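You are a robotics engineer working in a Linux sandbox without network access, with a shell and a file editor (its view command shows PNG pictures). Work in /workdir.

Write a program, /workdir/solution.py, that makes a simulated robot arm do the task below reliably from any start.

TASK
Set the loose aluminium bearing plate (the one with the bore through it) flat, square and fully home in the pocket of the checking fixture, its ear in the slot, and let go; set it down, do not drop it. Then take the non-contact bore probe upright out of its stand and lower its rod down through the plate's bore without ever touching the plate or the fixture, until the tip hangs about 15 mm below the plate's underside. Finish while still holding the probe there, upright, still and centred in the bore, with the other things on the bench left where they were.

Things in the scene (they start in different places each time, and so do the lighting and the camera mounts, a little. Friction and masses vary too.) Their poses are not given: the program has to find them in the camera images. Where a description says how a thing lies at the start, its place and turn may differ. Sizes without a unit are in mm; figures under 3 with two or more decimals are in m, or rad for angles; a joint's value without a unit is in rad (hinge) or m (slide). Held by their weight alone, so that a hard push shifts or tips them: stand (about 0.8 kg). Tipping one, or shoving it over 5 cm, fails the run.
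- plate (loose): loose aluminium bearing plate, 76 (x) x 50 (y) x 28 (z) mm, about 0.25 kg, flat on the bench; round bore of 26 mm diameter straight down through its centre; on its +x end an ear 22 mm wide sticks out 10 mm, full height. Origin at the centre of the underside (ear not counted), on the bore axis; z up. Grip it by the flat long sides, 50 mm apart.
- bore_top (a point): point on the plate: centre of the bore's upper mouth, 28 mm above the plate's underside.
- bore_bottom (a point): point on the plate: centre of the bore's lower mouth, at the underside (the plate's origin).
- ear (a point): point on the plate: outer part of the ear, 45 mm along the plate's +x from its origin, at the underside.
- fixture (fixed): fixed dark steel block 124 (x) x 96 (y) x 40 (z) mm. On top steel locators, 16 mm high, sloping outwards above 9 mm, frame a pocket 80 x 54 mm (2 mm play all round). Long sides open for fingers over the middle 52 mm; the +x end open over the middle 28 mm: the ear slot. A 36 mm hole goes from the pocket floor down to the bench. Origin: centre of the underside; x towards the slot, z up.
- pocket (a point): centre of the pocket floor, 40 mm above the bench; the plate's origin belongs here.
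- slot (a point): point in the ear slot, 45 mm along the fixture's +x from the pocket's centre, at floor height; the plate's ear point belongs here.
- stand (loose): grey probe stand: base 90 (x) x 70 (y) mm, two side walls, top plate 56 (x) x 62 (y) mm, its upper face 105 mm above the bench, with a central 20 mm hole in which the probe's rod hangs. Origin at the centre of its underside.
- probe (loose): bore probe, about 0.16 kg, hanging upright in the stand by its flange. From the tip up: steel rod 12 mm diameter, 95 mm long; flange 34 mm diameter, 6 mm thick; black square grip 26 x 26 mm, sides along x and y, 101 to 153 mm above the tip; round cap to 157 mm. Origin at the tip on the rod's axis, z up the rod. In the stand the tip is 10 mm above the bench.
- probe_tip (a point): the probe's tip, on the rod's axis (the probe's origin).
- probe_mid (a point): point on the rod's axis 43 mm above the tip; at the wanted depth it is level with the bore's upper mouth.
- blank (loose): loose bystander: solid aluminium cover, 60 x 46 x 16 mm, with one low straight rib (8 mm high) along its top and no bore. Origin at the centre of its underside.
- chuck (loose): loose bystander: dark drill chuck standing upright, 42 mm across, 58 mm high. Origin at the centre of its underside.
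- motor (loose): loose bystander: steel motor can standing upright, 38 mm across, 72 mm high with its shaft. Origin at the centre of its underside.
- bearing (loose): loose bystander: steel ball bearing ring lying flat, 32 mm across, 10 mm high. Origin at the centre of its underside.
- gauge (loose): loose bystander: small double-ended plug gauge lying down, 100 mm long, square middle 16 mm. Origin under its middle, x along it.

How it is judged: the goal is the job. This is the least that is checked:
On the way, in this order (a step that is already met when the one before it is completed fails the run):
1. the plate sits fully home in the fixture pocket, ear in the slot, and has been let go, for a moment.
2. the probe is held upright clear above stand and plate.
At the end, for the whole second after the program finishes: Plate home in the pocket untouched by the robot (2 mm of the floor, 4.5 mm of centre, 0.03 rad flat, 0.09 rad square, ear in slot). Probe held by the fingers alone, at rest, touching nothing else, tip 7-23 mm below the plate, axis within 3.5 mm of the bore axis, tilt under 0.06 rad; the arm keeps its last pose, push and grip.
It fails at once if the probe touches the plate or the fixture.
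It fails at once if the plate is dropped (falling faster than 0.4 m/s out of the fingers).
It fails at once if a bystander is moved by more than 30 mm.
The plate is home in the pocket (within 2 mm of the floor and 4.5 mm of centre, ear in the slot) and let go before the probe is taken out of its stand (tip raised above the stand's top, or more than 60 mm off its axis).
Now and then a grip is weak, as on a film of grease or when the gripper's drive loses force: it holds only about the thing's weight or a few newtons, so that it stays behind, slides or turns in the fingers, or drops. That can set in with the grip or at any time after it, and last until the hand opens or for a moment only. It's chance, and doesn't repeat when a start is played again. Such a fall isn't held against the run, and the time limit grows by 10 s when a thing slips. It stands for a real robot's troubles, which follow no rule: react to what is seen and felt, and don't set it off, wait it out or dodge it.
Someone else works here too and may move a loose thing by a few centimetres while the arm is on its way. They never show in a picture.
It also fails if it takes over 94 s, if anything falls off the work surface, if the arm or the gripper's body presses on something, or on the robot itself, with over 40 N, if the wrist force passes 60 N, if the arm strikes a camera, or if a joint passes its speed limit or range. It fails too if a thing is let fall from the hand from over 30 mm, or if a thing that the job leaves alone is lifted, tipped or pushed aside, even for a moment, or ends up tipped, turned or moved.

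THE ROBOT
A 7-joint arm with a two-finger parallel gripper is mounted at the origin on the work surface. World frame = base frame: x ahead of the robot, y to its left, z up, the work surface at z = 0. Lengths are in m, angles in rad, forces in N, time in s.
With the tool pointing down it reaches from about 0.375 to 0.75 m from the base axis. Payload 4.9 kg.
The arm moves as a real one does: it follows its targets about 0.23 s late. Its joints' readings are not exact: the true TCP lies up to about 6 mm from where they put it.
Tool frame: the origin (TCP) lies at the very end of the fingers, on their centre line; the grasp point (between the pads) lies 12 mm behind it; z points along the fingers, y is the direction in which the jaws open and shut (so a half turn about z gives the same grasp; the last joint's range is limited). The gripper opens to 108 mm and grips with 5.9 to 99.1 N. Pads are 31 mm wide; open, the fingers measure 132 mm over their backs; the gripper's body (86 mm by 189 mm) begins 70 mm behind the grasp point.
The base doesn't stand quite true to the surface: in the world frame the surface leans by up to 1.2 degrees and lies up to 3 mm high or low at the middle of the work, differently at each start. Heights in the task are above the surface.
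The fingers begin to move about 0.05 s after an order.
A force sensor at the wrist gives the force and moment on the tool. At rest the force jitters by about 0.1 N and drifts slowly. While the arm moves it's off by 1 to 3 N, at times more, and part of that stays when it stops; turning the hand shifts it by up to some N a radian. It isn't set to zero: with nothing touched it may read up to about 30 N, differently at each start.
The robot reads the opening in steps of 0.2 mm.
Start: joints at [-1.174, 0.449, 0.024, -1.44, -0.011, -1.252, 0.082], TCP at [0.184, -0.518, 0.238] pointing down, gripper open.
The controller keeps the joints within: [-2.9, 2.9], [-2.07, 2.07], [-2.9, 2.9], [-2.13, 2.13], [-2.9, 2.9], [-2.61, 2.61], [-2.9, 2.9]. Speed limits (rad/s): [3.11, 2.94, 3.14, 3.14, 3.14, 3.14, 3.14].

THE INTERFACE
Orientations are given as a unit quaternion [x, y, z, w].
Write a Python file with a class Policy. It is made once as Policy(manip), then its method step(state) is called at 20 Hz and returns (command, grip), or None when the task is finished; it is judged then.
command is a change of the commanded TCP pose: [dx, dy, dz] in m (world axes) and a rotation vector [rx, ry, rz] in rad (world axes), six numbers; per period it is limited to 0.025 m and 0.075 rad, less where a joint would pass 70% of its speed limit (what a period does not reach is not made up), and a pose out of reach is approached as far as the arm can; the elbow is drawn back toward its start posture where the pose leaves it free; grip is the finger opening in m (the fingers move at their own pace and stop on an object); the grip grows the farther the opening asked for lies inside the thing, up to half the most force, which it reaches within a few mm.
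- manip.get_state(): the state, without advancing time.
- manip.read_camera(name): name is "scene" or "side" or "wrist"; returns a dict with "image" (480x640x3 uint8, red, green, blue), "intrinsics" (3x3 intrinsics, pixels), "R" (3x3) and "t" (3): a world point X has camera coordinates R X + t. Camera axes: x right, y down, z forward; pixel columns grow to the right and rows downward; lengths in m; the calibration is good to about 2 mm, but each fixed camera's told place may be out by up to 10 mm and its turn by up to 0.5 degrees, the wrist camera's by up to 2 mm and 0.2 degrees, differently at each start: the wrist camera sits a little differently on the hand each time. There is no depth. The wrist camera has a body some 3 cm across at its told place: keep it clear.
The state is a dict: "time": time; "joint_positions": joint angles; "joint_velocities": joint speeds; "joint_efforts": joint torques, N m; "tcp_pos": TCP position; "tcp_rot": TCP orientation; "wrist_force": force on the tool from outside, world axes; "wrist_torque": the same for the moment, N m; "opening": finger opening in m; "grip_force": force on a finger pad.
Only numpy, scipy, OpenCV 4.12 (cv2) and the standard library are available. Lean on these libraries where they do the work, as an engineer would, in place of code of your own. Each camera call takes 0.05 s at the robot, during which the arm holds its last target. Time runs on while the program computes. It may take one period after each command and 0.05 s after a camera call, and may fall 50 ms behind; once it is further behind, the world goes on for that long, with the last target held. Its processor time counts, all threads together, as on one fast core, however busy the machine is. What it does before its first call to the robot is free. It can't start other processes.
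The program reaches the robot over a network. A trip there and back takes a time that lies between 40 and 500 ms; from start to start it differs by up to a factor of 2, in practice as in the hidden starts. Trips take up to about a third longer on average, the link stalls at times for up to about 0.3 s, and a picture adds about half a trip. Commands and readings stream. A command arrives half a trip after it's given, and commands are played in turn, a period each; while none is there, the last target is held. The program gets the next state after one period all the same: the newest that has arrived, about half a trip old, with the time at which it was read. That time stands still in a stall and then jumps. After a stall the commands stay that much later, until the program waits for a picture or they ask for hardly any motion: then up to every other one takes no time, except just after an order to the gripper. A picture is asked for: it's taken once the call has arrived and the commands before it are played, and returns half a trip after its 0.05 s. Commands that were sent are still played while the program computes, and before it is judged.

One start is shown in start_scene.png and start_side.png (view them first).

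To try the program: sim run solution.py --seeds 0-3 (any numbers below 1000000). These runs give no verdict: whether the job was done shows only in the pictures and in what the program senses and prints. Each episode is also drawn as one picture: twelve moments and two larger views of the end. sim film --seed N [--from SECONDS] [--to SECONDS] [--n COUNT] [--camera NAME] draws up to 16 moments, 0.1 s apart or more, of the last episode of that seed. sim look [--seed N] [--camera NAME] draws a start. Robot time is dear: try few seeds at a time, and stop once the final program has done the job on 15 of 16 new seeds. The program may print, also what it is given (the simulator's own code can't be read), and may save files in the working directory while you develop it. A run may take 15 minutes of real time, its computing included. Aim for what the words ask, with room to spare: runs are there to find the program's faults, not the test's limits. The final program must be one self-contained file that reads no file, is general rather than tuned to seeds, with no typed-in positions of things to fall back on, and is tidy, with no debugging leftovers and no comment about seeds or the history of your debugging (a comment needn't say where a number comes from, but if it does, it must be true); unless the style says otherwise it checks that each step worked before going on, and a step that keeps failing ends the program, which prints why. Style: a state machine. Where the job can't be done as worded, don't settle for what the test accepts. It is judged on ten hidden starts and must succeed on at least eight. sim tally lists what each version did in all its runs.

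View /workdir/start_scene.png

View /workdir/start_side.png

```bash
cd /workdir; ls -la; sim --help; sim run --help; sim film --help; sim look --help; nproc; python3 -V; python3 -c "import scipy,numpy;print(scipy.__version__,numpy.__version__)"
```

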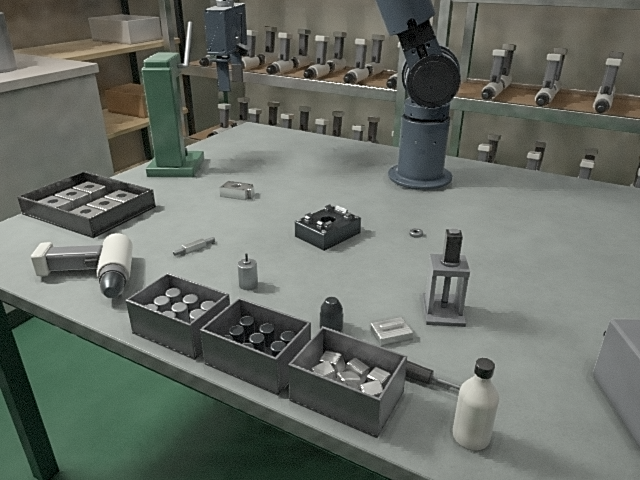

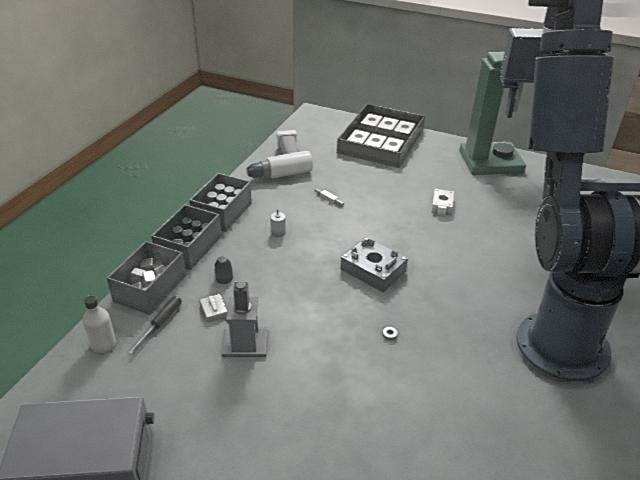

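```text
total 876
drwxr-xr-x  3 agent agent   4096 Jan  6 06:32 .
drwxr-xr-x 23 root  root    4096 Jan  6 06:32 ..
drwxr-xr-x  2 agent agent   4096 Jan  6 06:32 pics
-rw-r--r--  1 agent agent 459507 Jan  1  1970 start_scene.png
-rw-r--r--  1 agent agent 421679 Jan  1  1970 start_side.png
usage: sim [-h] {run,look,film,tally} ...

positional arguments:
  {run,look,film,tally}

options:
  -h, --help            show this help message and exit
usage: sim run [-h] [--seeds SEEDS] [--film] program

positional arguments:
  program

options:
  -h, --help     show this help message and exit
  --seeds SEEDS
  --film
usage: sim film [-h] [--seed SEED] [--from START] [--to STOP] [--n N]
                [--camera CAMERA]

options:
  -h, --help       show this help message and exit
  --seed SEED
  --from START
  --to STOP
  --n N
  --camera CAMERA
usage: sim look [-h] [--seed SEED] [--camera CAMERA]

options:
  -h, --help       show this help message and exit
  --seed SEED
  --camera CAMERA
4
Python 3.13.15
1.16.1 2.3.5
```

```bash
cd /workdir; for s in 1 2 3 4 5 6; do sim look --seed $s; done; sim look --seed 1 --camera wrist; ls pics; sim tally
```

```text
picture: /workdir/pics/look_1.png
picture: /workdir/pics/look_2.png
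picture: /workdir/pics/look_3.png
picture: /workdir/pics/look_4.png
picture: /workdir/pics/look_5.png
picture: /workdir/pics/look_6.png
picture: /workdir/pics/look_7.png
look_1.png
look_2.png
look_3.png
look_4.png
look_5.png
look_6.png
look_7.png
no runs yet
```

```bash
cd /workdir; python3 -c "
import cv2,numpy as np
I=[cv2.imread(f'pics/look_{i}.png') for i in range(1,8)]
print([i.shape for i in I])
cv2.imwrite('m.png',np.vstack([np.hstack(I[0:2]),np.hstack(I[2:4]),np.hstack(I[4:6])]))"
```

View /workdir/m.png

View /workdir/pics/look_7.png

```text
[(480, 640, 3), (480, 640, 3), (480, 640, 3), (480, 640, 3), (480, 640, 3), (480, 640, 3), (480, 640, 3)]
```

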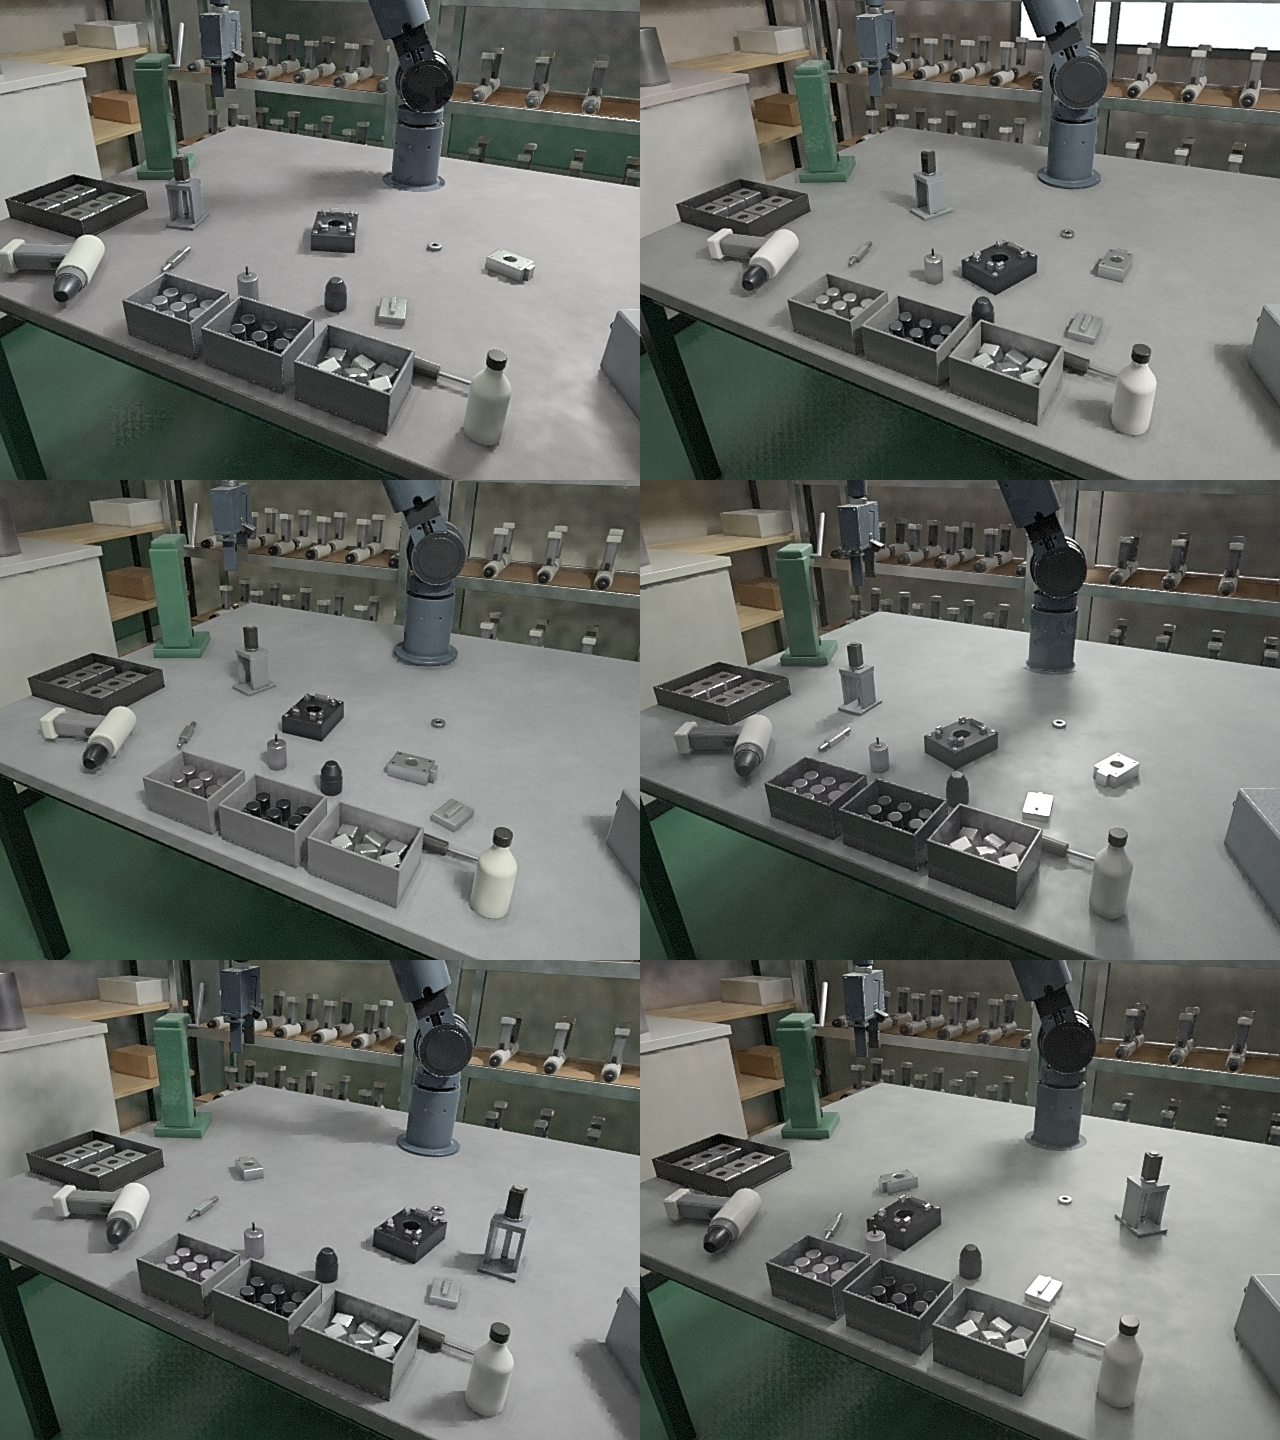

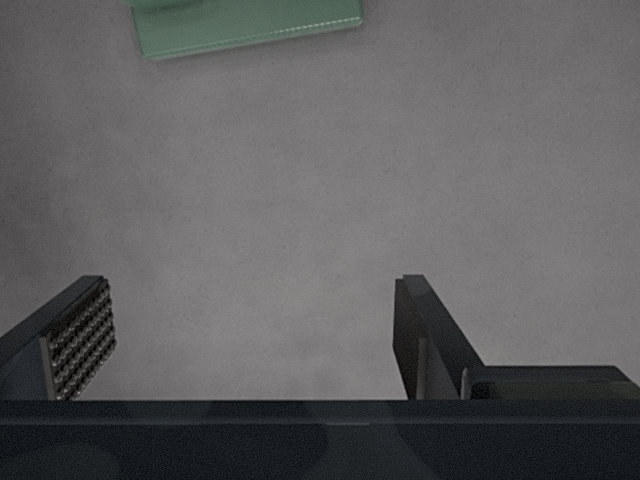

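```bash
cd /workdir; mkdir -p data; cat > p0.py <<'E'
import numpy as np, pickle
from scipy.spatial.transform import Rotation as Rot
np.set_printoptions(precision=4,suppress=True)
class Policy:
    def __init__(s,m):
        s.m=m; st=m.get_state(); print(st)
        for n in ['scene','side','wrist']:
            c=m.read_camera(n); print(n,c.keys(),c['intrinsics'],c['R'],-c['R'].T@c['t'], m.get_state()['time'])
        R=Rot.from_quat(st['tcp_rot']).as_matrix()
        print('tool',R); print('cam in tool',R.T@c['R'].T, R.T@(-c['R'].T@c['t']-st['tcp_pos']))
    def step(s,st): return None
E
sim run p0.py --seeds 1
```

```text
seed 1: ran (1.97 s)
  peaks (forces smoothed over 0.04 s; joint_speed as a share of its limit): {'wrist_N': 0.02, 'joint_speed': 0.0}
  printed:
    {'time': 0.0, 'joint_positions': array([-1.1738,  0.4493,  0.0243, -1.4406, -0.011 , -1.2523,  0.0816]), 'joint_velocities': array([-0.0007, -0.0003,  0.0009,  0.0008,  0.0005,  0.    ,  0.0005]), 'joint_efforts': array([  0.588 , -43.6544,  -1.6835,  14.878 ,  -0.7959,   0.0327,
             0.005 ]), 'tcp_pos': array([ 0.1838, -0.5182,  0.2383]), 'tcp_rot': array([ 0.8168, -0.577 , -0.0002, -0.0002]), 'wrist_force': array([ 0.914 , -5.9112, -2.6704]), 'wrist_torque': array([ 0.0165, -0.0072,  0.0113]), 'grip_force': 0.0, 'opening': 0.10744000000000001}
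    scene dict_keys(['image', 'intrinsics', 'R', 't']) [[526.4689   0.     319.4157]
     [  0.     526.4689 237.4762]
     [  0.       0.       1.    ]] [[-0.4612  0.8871  0.0159]
     [ 0.3882  0.2179 -0.8954]
     [-0.7978 -0.4068 -0.4449]] [1.4205 0.4168 0.5268] 0.175
    side dict_keys(['image', 'intrinsics', 'R', 't']) [[614.8968   0.     319.8914]
     [  0.     614.8968 243.4823]
     [  0.       0.       1.    ]] [[-0.934  -0.3574  0.0008]
     [-0.2277  0.5931 -0.7722]
     [ 0.2755 -0.7214 -0.6353]] [0.1651 1.0005 0.9719] 0.3667
    wrist dict_keys(['image', 'intrinsics', 'R', 't']) [[529.3218   0.     314.5718]
     [  0.     529.3218 233.9916]
     [  0.       0.       1.    ]] [[-0.9427 -0.3337  0.0003]
     [-0.3213  0.9079  0.2693]
     [-0.0901  0.2537 -0.9631]] [ 0.1912 -0.6046  0.4281] 0.5833
    tool [[ 0.3342 -0.9425 -0.0001]
     [-0.9425 -0.3342  0.0005]
     [-0.0005 -0.     -1.    ]]
    cam in tool [[-0.0006 -0.9632 -0.2688]
     [ 1.     -0.0006  0.0001]
     [-0.0003 -0.2688  0.9632]] [ 0.0838  0.0219 -0.1899]
1 run
```

```bash
cd /workdir; cat > p1.py <<'E'
import numpy as np, pickle, os, time
from scipy.spatial.transform import Rotation as Rot
np.set_printoptions(precision=4,suppress=True)
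def down(yaw): return Rot.from_euler('z',yaw)*Rot.from_euler('x',np.pi)
class Policy:
    def __init__(s,m):
        s.m=m; s.g=s.run(); s.log=[]; s.pics=[]
    def step(s,st):
        s.st=st; s.log.append(st)
        return next(s.g,None)
    def snap(s,n):
        c=s.m.read_camera(n); c['name']=n; c['st']=s.m.get_state(); s.pics.append(c)
    def move(s,p,R,v=0.35,w=1.0):
        p=np.array(p); d=p-s.p; r=(R*s.R.inv()).as_rotvec()
        n=int(max(np.linalg.norm(d)/v,np.linalg.norm(r)/w,0.3)*1.5*20)
        u=np.linspace(0,1,n+1); u=np.diff(3*u**2-2*u**3)
        for k in u: yield np.r_[d*k,r*k],s.grip
        s.p,s.R=p,R
        for i in range(16):
            yield np.zeros(6),s.grip
            if i%3==0: print(i,round(s.st['time'],2),(s.st['tcp_pos']-p)*1e3,np.abs(s.st['joint_velocities']).max().round(4),end=' | ')
        print('\n',s.st['joint_positions'],s.st['wrist_force'],(Rot.from_quat(s.st['tcp_rot'])*R.inv()).as_rotvec())
    def run(s):
        s.p=s.st['tcp_pos'].copy(); s.R=Rot.from_quat(s.st['tcp_rot']); s.grip=0.108
        s.snap('scene'); s.snap('side'); s.snap('wrist')
        for az in (-0.55,0,0.55):
            yield from s.move([0.48*np.cos(az),0.48*np.sin(az),0.36],down(az))
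            s.snap('wrist')
        pickle.dump((s.pics,s.log),open(f'data/s_{len(os.listdir("data"))}.pkl','wb'))
E
sim run p1.py --seeds 1-4; ls data
```

```text
seed 1: ran (8.92 s)
  peaks (forces smoothed over 0.04 s; joint_speed as a share of its limit): {'wrist_N': 1.29, 'joint_speed': 0.17}
  printed:
    0 2.23 [-26.7649 -32.6639 -14.4436] 0.3392 | 3 2.35 [-12.4797 -15.022   -6.5702] 0.2442 | 6 2.52 [-3.0456 -3.6694 -1.0624] 0.1119 | 9 2.66 [-1.4744 -1.9569 -0.3835] 0.0769 | 12 2.81 [-0.8275 -1.2517 -0.0756] 0.072 | 15 2.97 [-0.3308 -0.6705  0.0743] 0.0711 | 
     [-0.6229  0.2142  0.1998 -1.4308 -0.0429 -1.5004  0.1264] [ 1.8464 -4.1138 -2.7537] [-0.0006 -0.     -0.001 ]
    0 4.38 [-16.3498 -61.9065   0.7138] 0.4607 | 3 4.54 [ -6.2163 -22.962    0.6438] 0.3257 | 6 4.69 [-1.9723 -6.0702  0.3943] 0.1656 | 9 4.83 [-0.7029 -2.425   0.2519] 0.1075 | 12 4.97 [-0.2164 -1.9084  0.2819] 0.1013 | 15 5.13 [-0.0511 -0.98    0.2315] 0.1005 | 
     [-0.1373  0.201   0.2794 -1.4481 -0.0559 -1.4997  0.1421] [ 2.2248 -2.4673 -2.4703] [-0.0006 -0.0006 -0.0013]
    0 6.56 [ 16.5308 -55.0766   0.7399] 0.4681 | 3 6.7 [  6.767  -23.1424   0.6079] 0.3435 | 6 6.85 [ 1.3481 -6.1789  0.3799] 0.1839 | 9 6.98 [ 0.5781 -2.6269  0.2639] 0.1228 | 12 7.16 [ 0.6672 -1.6096  0.2651] 0.1151 | 15 7.3 [ 0.3746 -0.8668  0.2151] 0.1144 | 
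     [ 0.3802  0.1947  0.3194 -1.4568 -0.0616 -1.4993  0.1496] [ 1.047  -1.4631 -2.8332] [-0.0001 -0.0008 -0.0013]
seed 2: ran (8.95 s)
  peaks (forces smoothed over 0.04 s; joint_speed as a share of its limit): {'wrist_N': 1.26, 'joint_speed': 0.17}
  printed:
    0 2.23 [-26.803  -32.7494 -14.4987] 0.3397 | 3 2.39 [ -9.1992 -11.0345  -4.5219] 0.2063 | 6 2.55 [-2.5501 -3.037  -0.8661] 0.1019 | 9 2.68 [-1.4067 -1.8674 -0.305 ] 0.0738 | 12 2.85 [-0.7121 -1.0609 -0.0419] 0.0711 | 15 3.0 [-0.323  -0.5909  0.0778] 0.0709 | 
     [-0.6209  0.2146  0.1973 -1.4303 -0.0423 -1.5005  0.1259] [-0.0539 -1.7258 -8.8947] [-0.0005 -0.     -0.001 ]
    0 4.36 [-14.0202 -53.2252   0.7558] 0.4464 | 3 4.53 [ -4.9714 -17.8074   0.5629] 0.2858 | 6 4.67 [-1.5727 -4.7225  0.3378] 0.1449 | 9 4.73 [-1.0316 -3.1127  0.2664] 0.1197 | 12 4.97 [-0.1751 -1.5982  0.2458] 0.0847 | 15 5.1 [-0.0846 -0.8727  0.1869] 0.0625 | 
     [-0.1402  0.2004  0.2833 -1.449  -0.0564 -1.4997  0.1428] [-0.1816 -1.2717 -9.1141] [-0.0006 -0.0005 -0.0012]
    0 6.61 [ 13.9076 -46.4026   0.7807] 0.4375 | 3 6.76 [  4.7304 -17.0183   0.5122] 0.2947 | 6 6.91 [ 0.9053 -4.5345  0.3117] 0.157 | 9 7.05 [ 0.5941 -2.2672  0.2803] 0.1175 | 12 7.21 [ 0.5457 -1.3945  0.241 ] 0.1163 | 15 7.33 [ 0.3381 -0.8627  0.2284] 0.11 | 
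     [ 0.3801  0.1946  0.3196 -1.4569 -0.0616 -1.4993  0.1498] [-1.1671 -0.8848 -8.7871] [-0.0002 -0.0008 -0.0014]
seed 3: ran (8.56 s)
  peaks (forces smoothed over 0.04 s; joint_speed as a share of its limit): {'wrist_N': 1.3, 'joint_speed': 0.17}
  printed:
    0 2.07 [-21.4211 -26.1438 -11.5915] 0.3121 | 3 2.22 [-7.5902 -9.1293 -3.5436] 0.1844 | 6 2.37 [-2.2841 -2.7741 -0.7463] 0.0958 | 9 2.52 [-1.2296 -1.7407 -0.2121] 0.0723 | 12 2.67 [-0.6647 -1.0133 -0.0245] 0.0712 | 15 2.82 [-0.2938 -0.5564  0.0822] 0.071 | 
     [-0.6199  0.2148  0.1962 -1.4301 -0.0421 -1.5005  0.1256] [2.2151 0.0671 0.1546] [-0.0005 -0.     -0.0008]
    0 4.15 [-12.263  -46.6813   0.8119] 0.4265 | 3 4.31 [ -4.3352 -15.2288   0.5544] 0.2698 | 6 4.47 [-1.2717 -3.7526  0.3319] 0.1325 | 9 4.61 [-0.5162 -2.1812  0.2274] 0.1016 | 12 4.76 [-0.1577 -1.4788  0.2439] 0.0998 | 15 4.9 [-0.0656 -0.8207  0.203 ] 0.0984 | 
     [-0.1331  0.2018  0.2745 -1.4471 -0.0551 -1.4997  0.1411] [1.5352 0.1601 0.1547] [-0.0005 -0.0006 -0.0011]
    0 6.27 [ 12.9502 -43.58     0.7254] 0.4227 | 3 6.42 [  4.1532 -15.2868   0.4691] 0.284 | 6 6.58 [ 0.7399 -3.8657  0.2798] 0.1469 | 9 6.72 [ 0.6215 -2.1159  0.2506] 0.1158 | 12 6.88 [ 0.5032 -1.306   0.2415] 0.116 | 15 7.03 [ 0.2758 -0.7175  0.2184] 0.113 | 
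     [ 0.386   0.1957  0.3127 -1.4554 -0.0606 -1.4993  0.1484] [ 1.3357 -0.3946 -0.0622] [-0.0001 -0.0008 -0.001 ]
seed 4: ran (8.86 s)
  peaks (forces smoothed over 0.04 s; joint_speed as a share of its limit): {'wrist_N': 1.83, 'joint_speed': 0.17}
  printed:
    0 2.1 [-26.7983 -32.6412 -14.4528] 0.3388 | 3 2.24 [-11.0834 -13.291   -5.6883] 0.2283 | 6 2.4 [-3.078  -3.6635 -1.0632] 0.1113 | 9 2.54 [-1.4437 -1.9127 -0.3486] 0.0758 | 12 2.69 [-0.7916 -1.1898 -0.0923] 0.0704 | 15 2.85 [-0.3644 -0.6555  0.0592] 0.0707 | 
     [-0.6224  0.2143  0.1991 -1.4308 -0.0427 -1.5004  0.1263] [-6.1549 -1.1486 -2.1737] [-0.0006  0.     -0.0011]
    0 4.24 [-13.1139 -47.7693   0.581 ] 0.2307 | 3 4.39 [ -9.5938 -34.6036   0.4799] 0.1775 | 6 4.53 [ -4.5747 -18.0208   0.2822] 0.2374 | 9 4.69 [-1.0513 -4.212  -0.063 ] 0.1439 | 12 4.82 [-0.3984 -2.1014  0.0679] 0.1048 | 15 4.99 [-0.0831 -1.2302  0.2268] 0.1014 | 
     [-0.1472  0.1991  0.2913 -1.4508 -0.058  -1.4996  0.1445] [-4.8261 -1.4149 -2.1906] [-0.001  -0.0006 -0.0017]
    0 6.5 [ 13.9797 -46.4979   0.7349] 0.4439 | 3 6.64 [  5.0474 -17.8155   0.5011] 0.3077 | 6 6.81 [ 0.7958 -4.1145  0.2828] 0.1434 | 9 6.96 [ 0.5196 -2.0041  0.2254] 0.0918 | 12 7.11 [ 0.6066 -1.4168  0.262 ] 0.1121 | 15 7.26 [ 0.3455 -0.7797  0.2001] 0.1128 | 
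     [ 0.3799  0.1947  0.3201 -1.457  -0.0617 -1.4992  0.1498] [-3.6938 -0.9038 -2.033 ] [-0.0002 -0.0008 -0.0012]
seed 1 drawn, picture: /workdir/pics/film_5_1.png
seed 2 drawn, picture: /workdir/pics/film_5_2.png
seed 3 drawn, picture: /workdir/pics/film_5_3.png
seed 4 drawn, picture: /workdir/pics/film_5_4.png
4 run
s_0.pkl
s_1.pkl
s_2.pkl
s_3.pkl
```

```bash
cd /workdir; python3 -c "
import cv2,numpy as np,pickle
rows=[]
for i in range(4):
    P,_=pickle.load(open(f'data/s_{i}.pkl','rb'))
    rows.append(np.hstack([p['image'][...,::-1] for p in P[:2:-1]]))
    for c in P[2:]:
        from scipy.spatial.transform import Rotation as Rot
        st=c['st'];R=Rot.from_quat(st['tcp_rot']).as_matrix()
        print(i,c['intrinsics'][[0,0,1],[0,2,2]].round(1),(R.T@(-c['R'].T@c['t']-st['tcp_pos'])*1e3).round(2),Rot.from_matrix(R.T@c['R'].T).as_rotvec().round(4))
cv2.imwrite('m.png',np.vstack(rows))"
```

View /workdir/m.png

```text
0 [529.3 314.6 234. ] [  83.86   21.91 -189.84] [-0.2138 -0.2135  1.5609]
0 [529.3 314.6 234. ] [  83.83   22.01 -189.83] [-0.2139 -0.2134  1.561 ]
0 [529.3 314.6 234. ] [  83.82   22.03 -189.86] [-0.2139 -0.2134  1.561 ]
0 [529.3 314.6 234. ] [  83.82   22.05 -189.86] [-0.2139 -0.2134  1.5611]
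1 [529.3 314.6 234. ] [  83.85   21.91 -189.83] [-0.2138 -0.2135  1.5608]
1 [529.3 314.6 234. ] [  83.85   21.99 -189.82] [-0.2139 -0.2135  1.5609]
1 [529.3 314.6 234. ] [  83.83   22.   -189.84] [-0.2139 -0.2134  1.561 ]
1 [529.3 314.6 234. ] [  83.83   22.01 -189.86] [-0.2138 -0.2134  1.561 ]
2 [529.3 314.6 234. ] [  83.85   21.89 -189.8 ] [-0.2139 -0.2135  1.5608]
2 [529.3 314.6 234. ] [  83.83   21.98 -189.83] [-0.2138 -0.2135  1.561 ]
2 [529.3 314.6 234. ] [  83.82   22.03 -189.88] [-0.2138 -0.2134  1.5611]
2 [529.3 314.6 234. ] [  83.83   22.05 -189.85] [-0.2138 -0.2135  1.5611]
3 [529.3 314.6 234. ] [  83.86   21.93 -189.86] [-0.2138 -0.2134  1.5609]
3 [529.3 314.6 234. ] [  83.84   22.02 -189.82] [-0.2139 -0.2135  1.561 ]
3 [529.3 314.6 234. ] [  83.83   22.03 -189.85] [-0.2138 -0.2134  1.561 ]
3 [529.3 314.6 234. ] [  83.82   22.   -189.88] [-0.2138 -0.2134  1.561 ]
```

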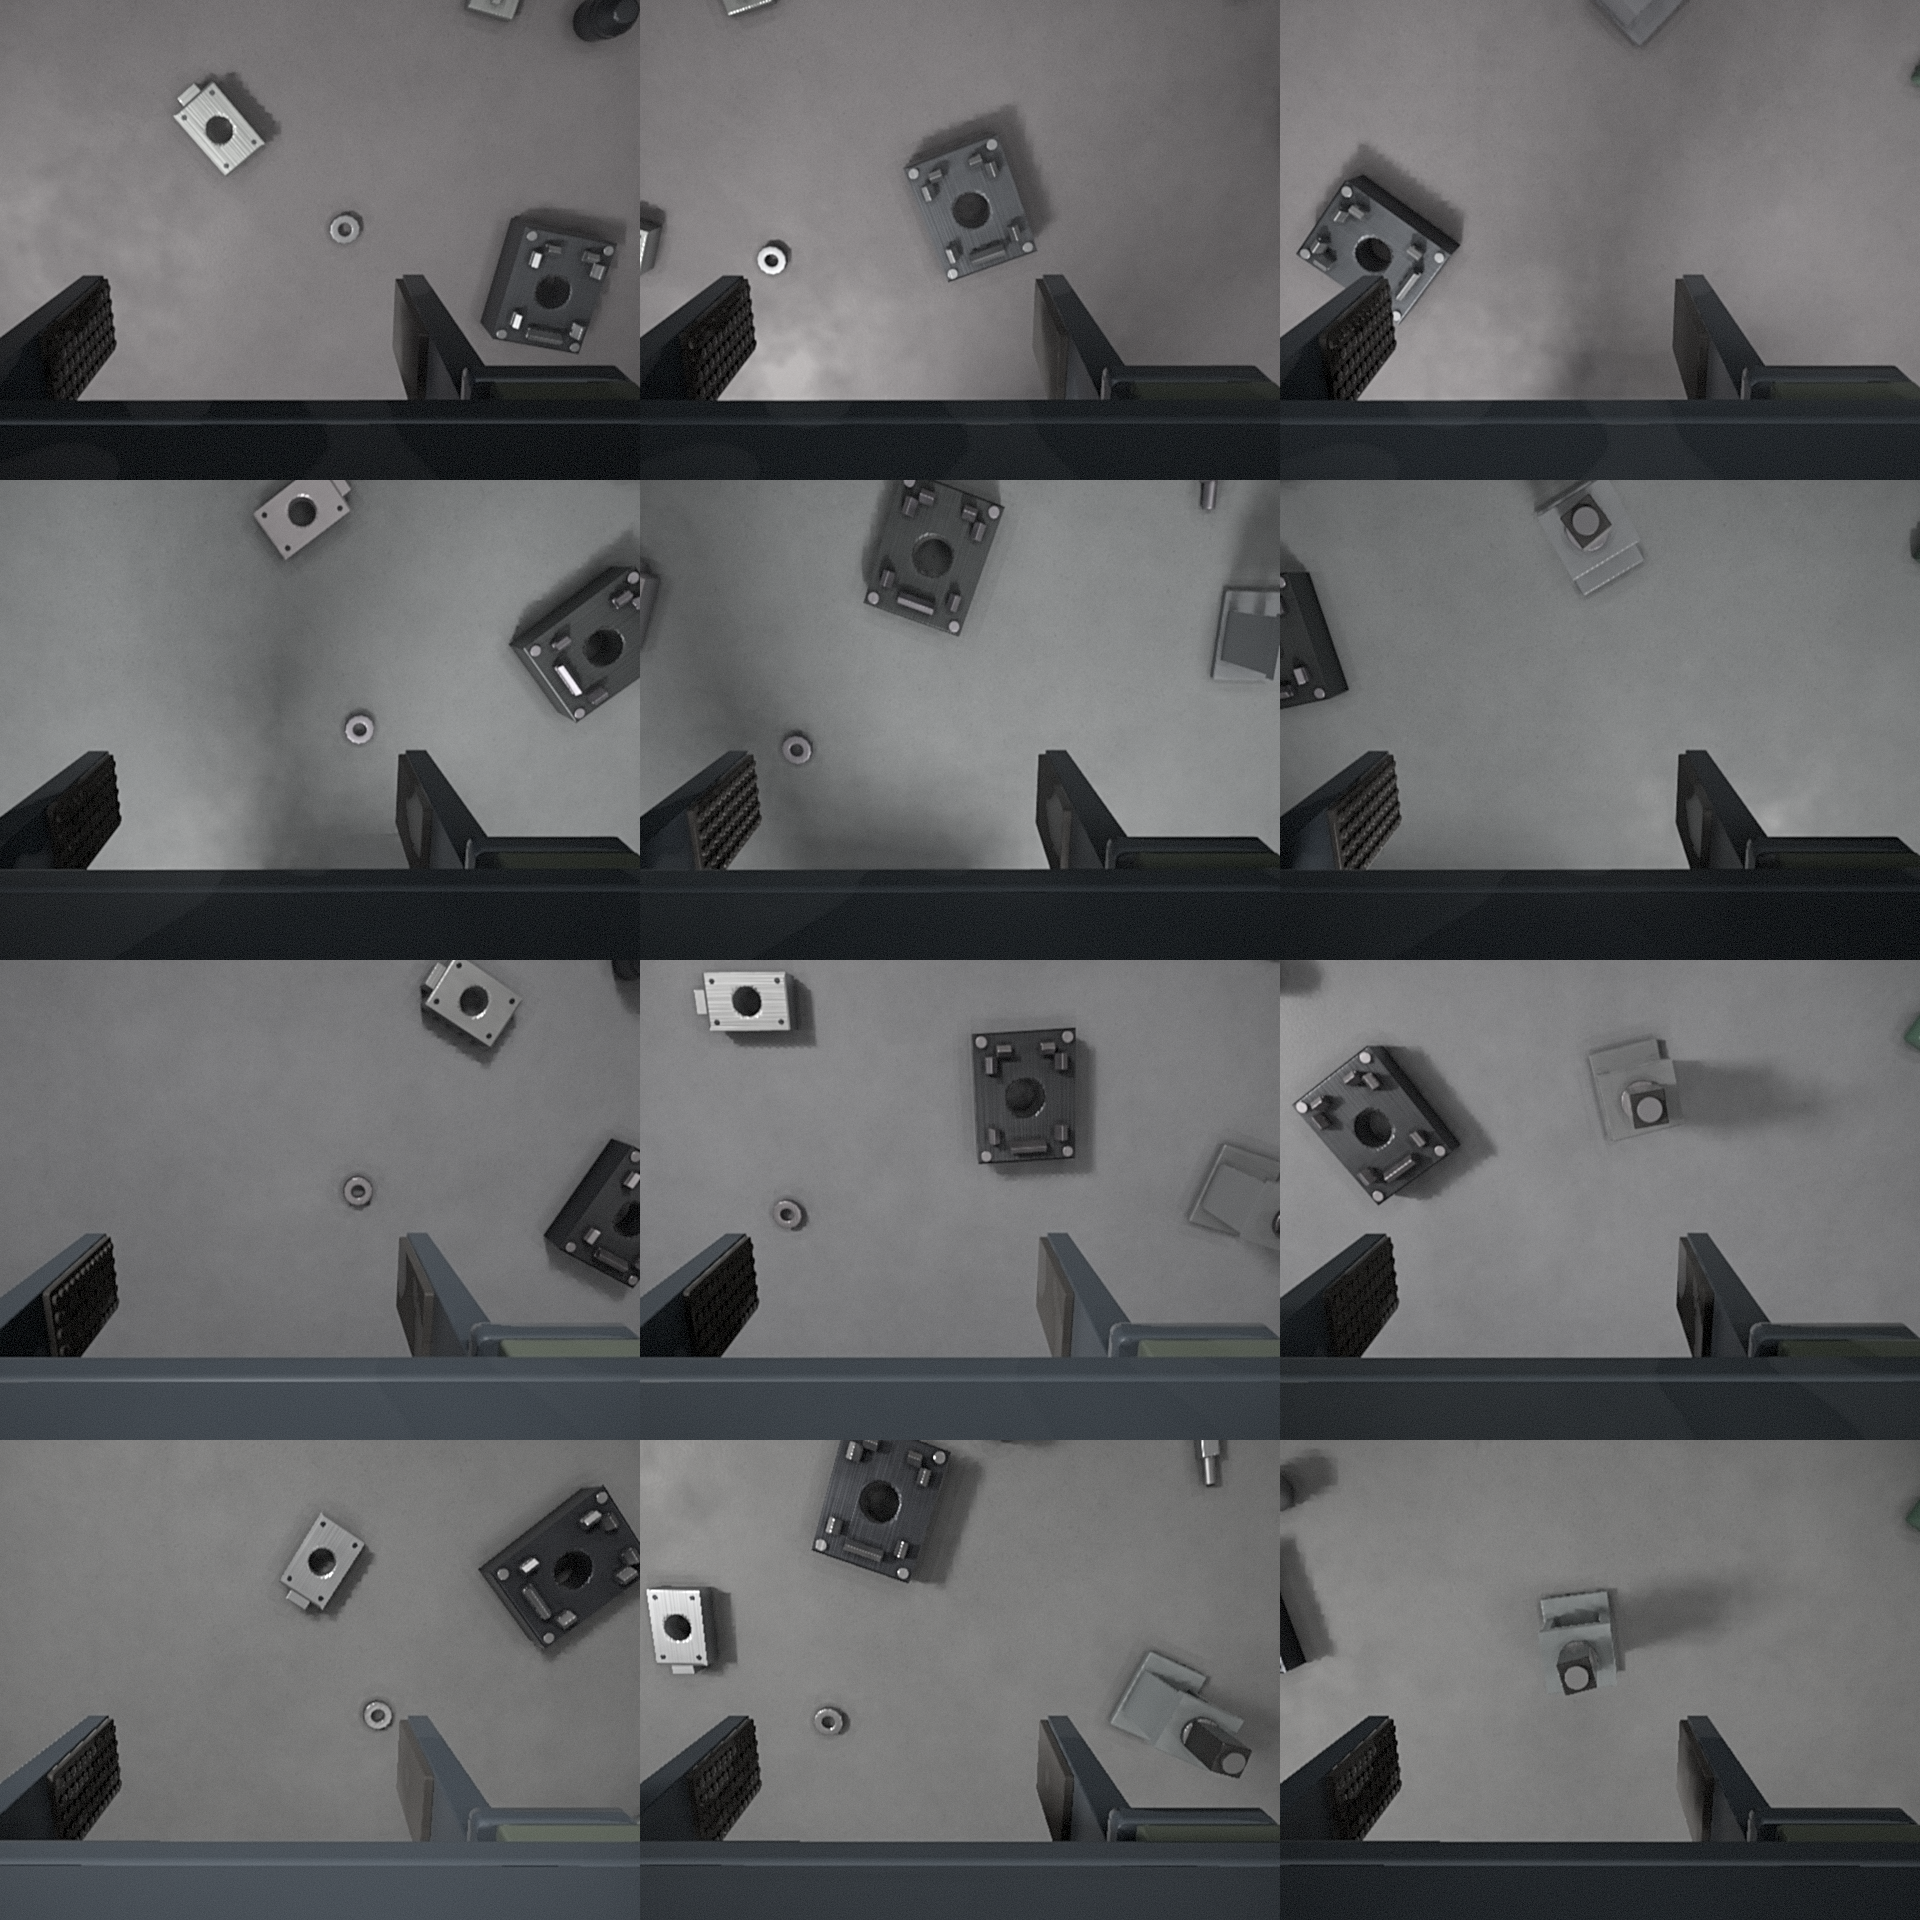

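```bash
cd /workdir; cat > u.py <<'E'
import cv2,numpy as np,pickle
from scipy.spatial.transform import Rotation as Rot
np.set_printoptions(precision=3,suppress=True,linewidth=160)
def load(n): return pickle.load(open(f'data/{n}.pkl','rb'))
def back(c,uv,z):
    o=-c['R'].T@c['t']; d=c['R'].T@np.linalg.inv(c['intrinsics'])@np.r_[uv,1]; return o+d*(z-o[2])/d[2]
def ortho(c,p,half=0.08,res=0.00025):
    n=int(2*half/res)
    A=np.array([[0,-res,p[0]+half],[-res,0,p[1]+half],[0,0,p[2]]])
    H=c['intrinsics']@(c['R']@A+np.outer(c['t'],[0,0,1]))
    return cv2.warpPerspective(c['image'][...,::-1],H,(n,n),flags=cv2.WARP_INVERSE_MAP|cv2.INTER_CUBIC)
E
python3 -c "
from u import *
L=[(2,4,(106,41),.028),(2,4,(385,137),.04),(2,5-2,(369,148),.163),(0,5,(219,129),.028),(0,4,(330,210),.04),(3,3,(296,237),.163)]
o=[]
for i,k,uv,z in L:
    c=load(f's_{i}')[0][k];p=back(c,uv,z);print(p);o.append(cv2.convertScaleAbs(ortho(c,p),alpha=1.4))
cv2.imwrite('m.png',np.vstack([np.hstack(o[:3]),np.hstack(o[3:])]))"
```

View /workdir/m.png

```text
[0.605 0.171 0.028]
[ 0.517 -0.09   0.04 ]
[ 0.412 -0.325  0.163]
[0.41  0.334 0.028]
[ 0.446 -0.038  0.04 ]
[ 0.382 -0.244  0.163]
```

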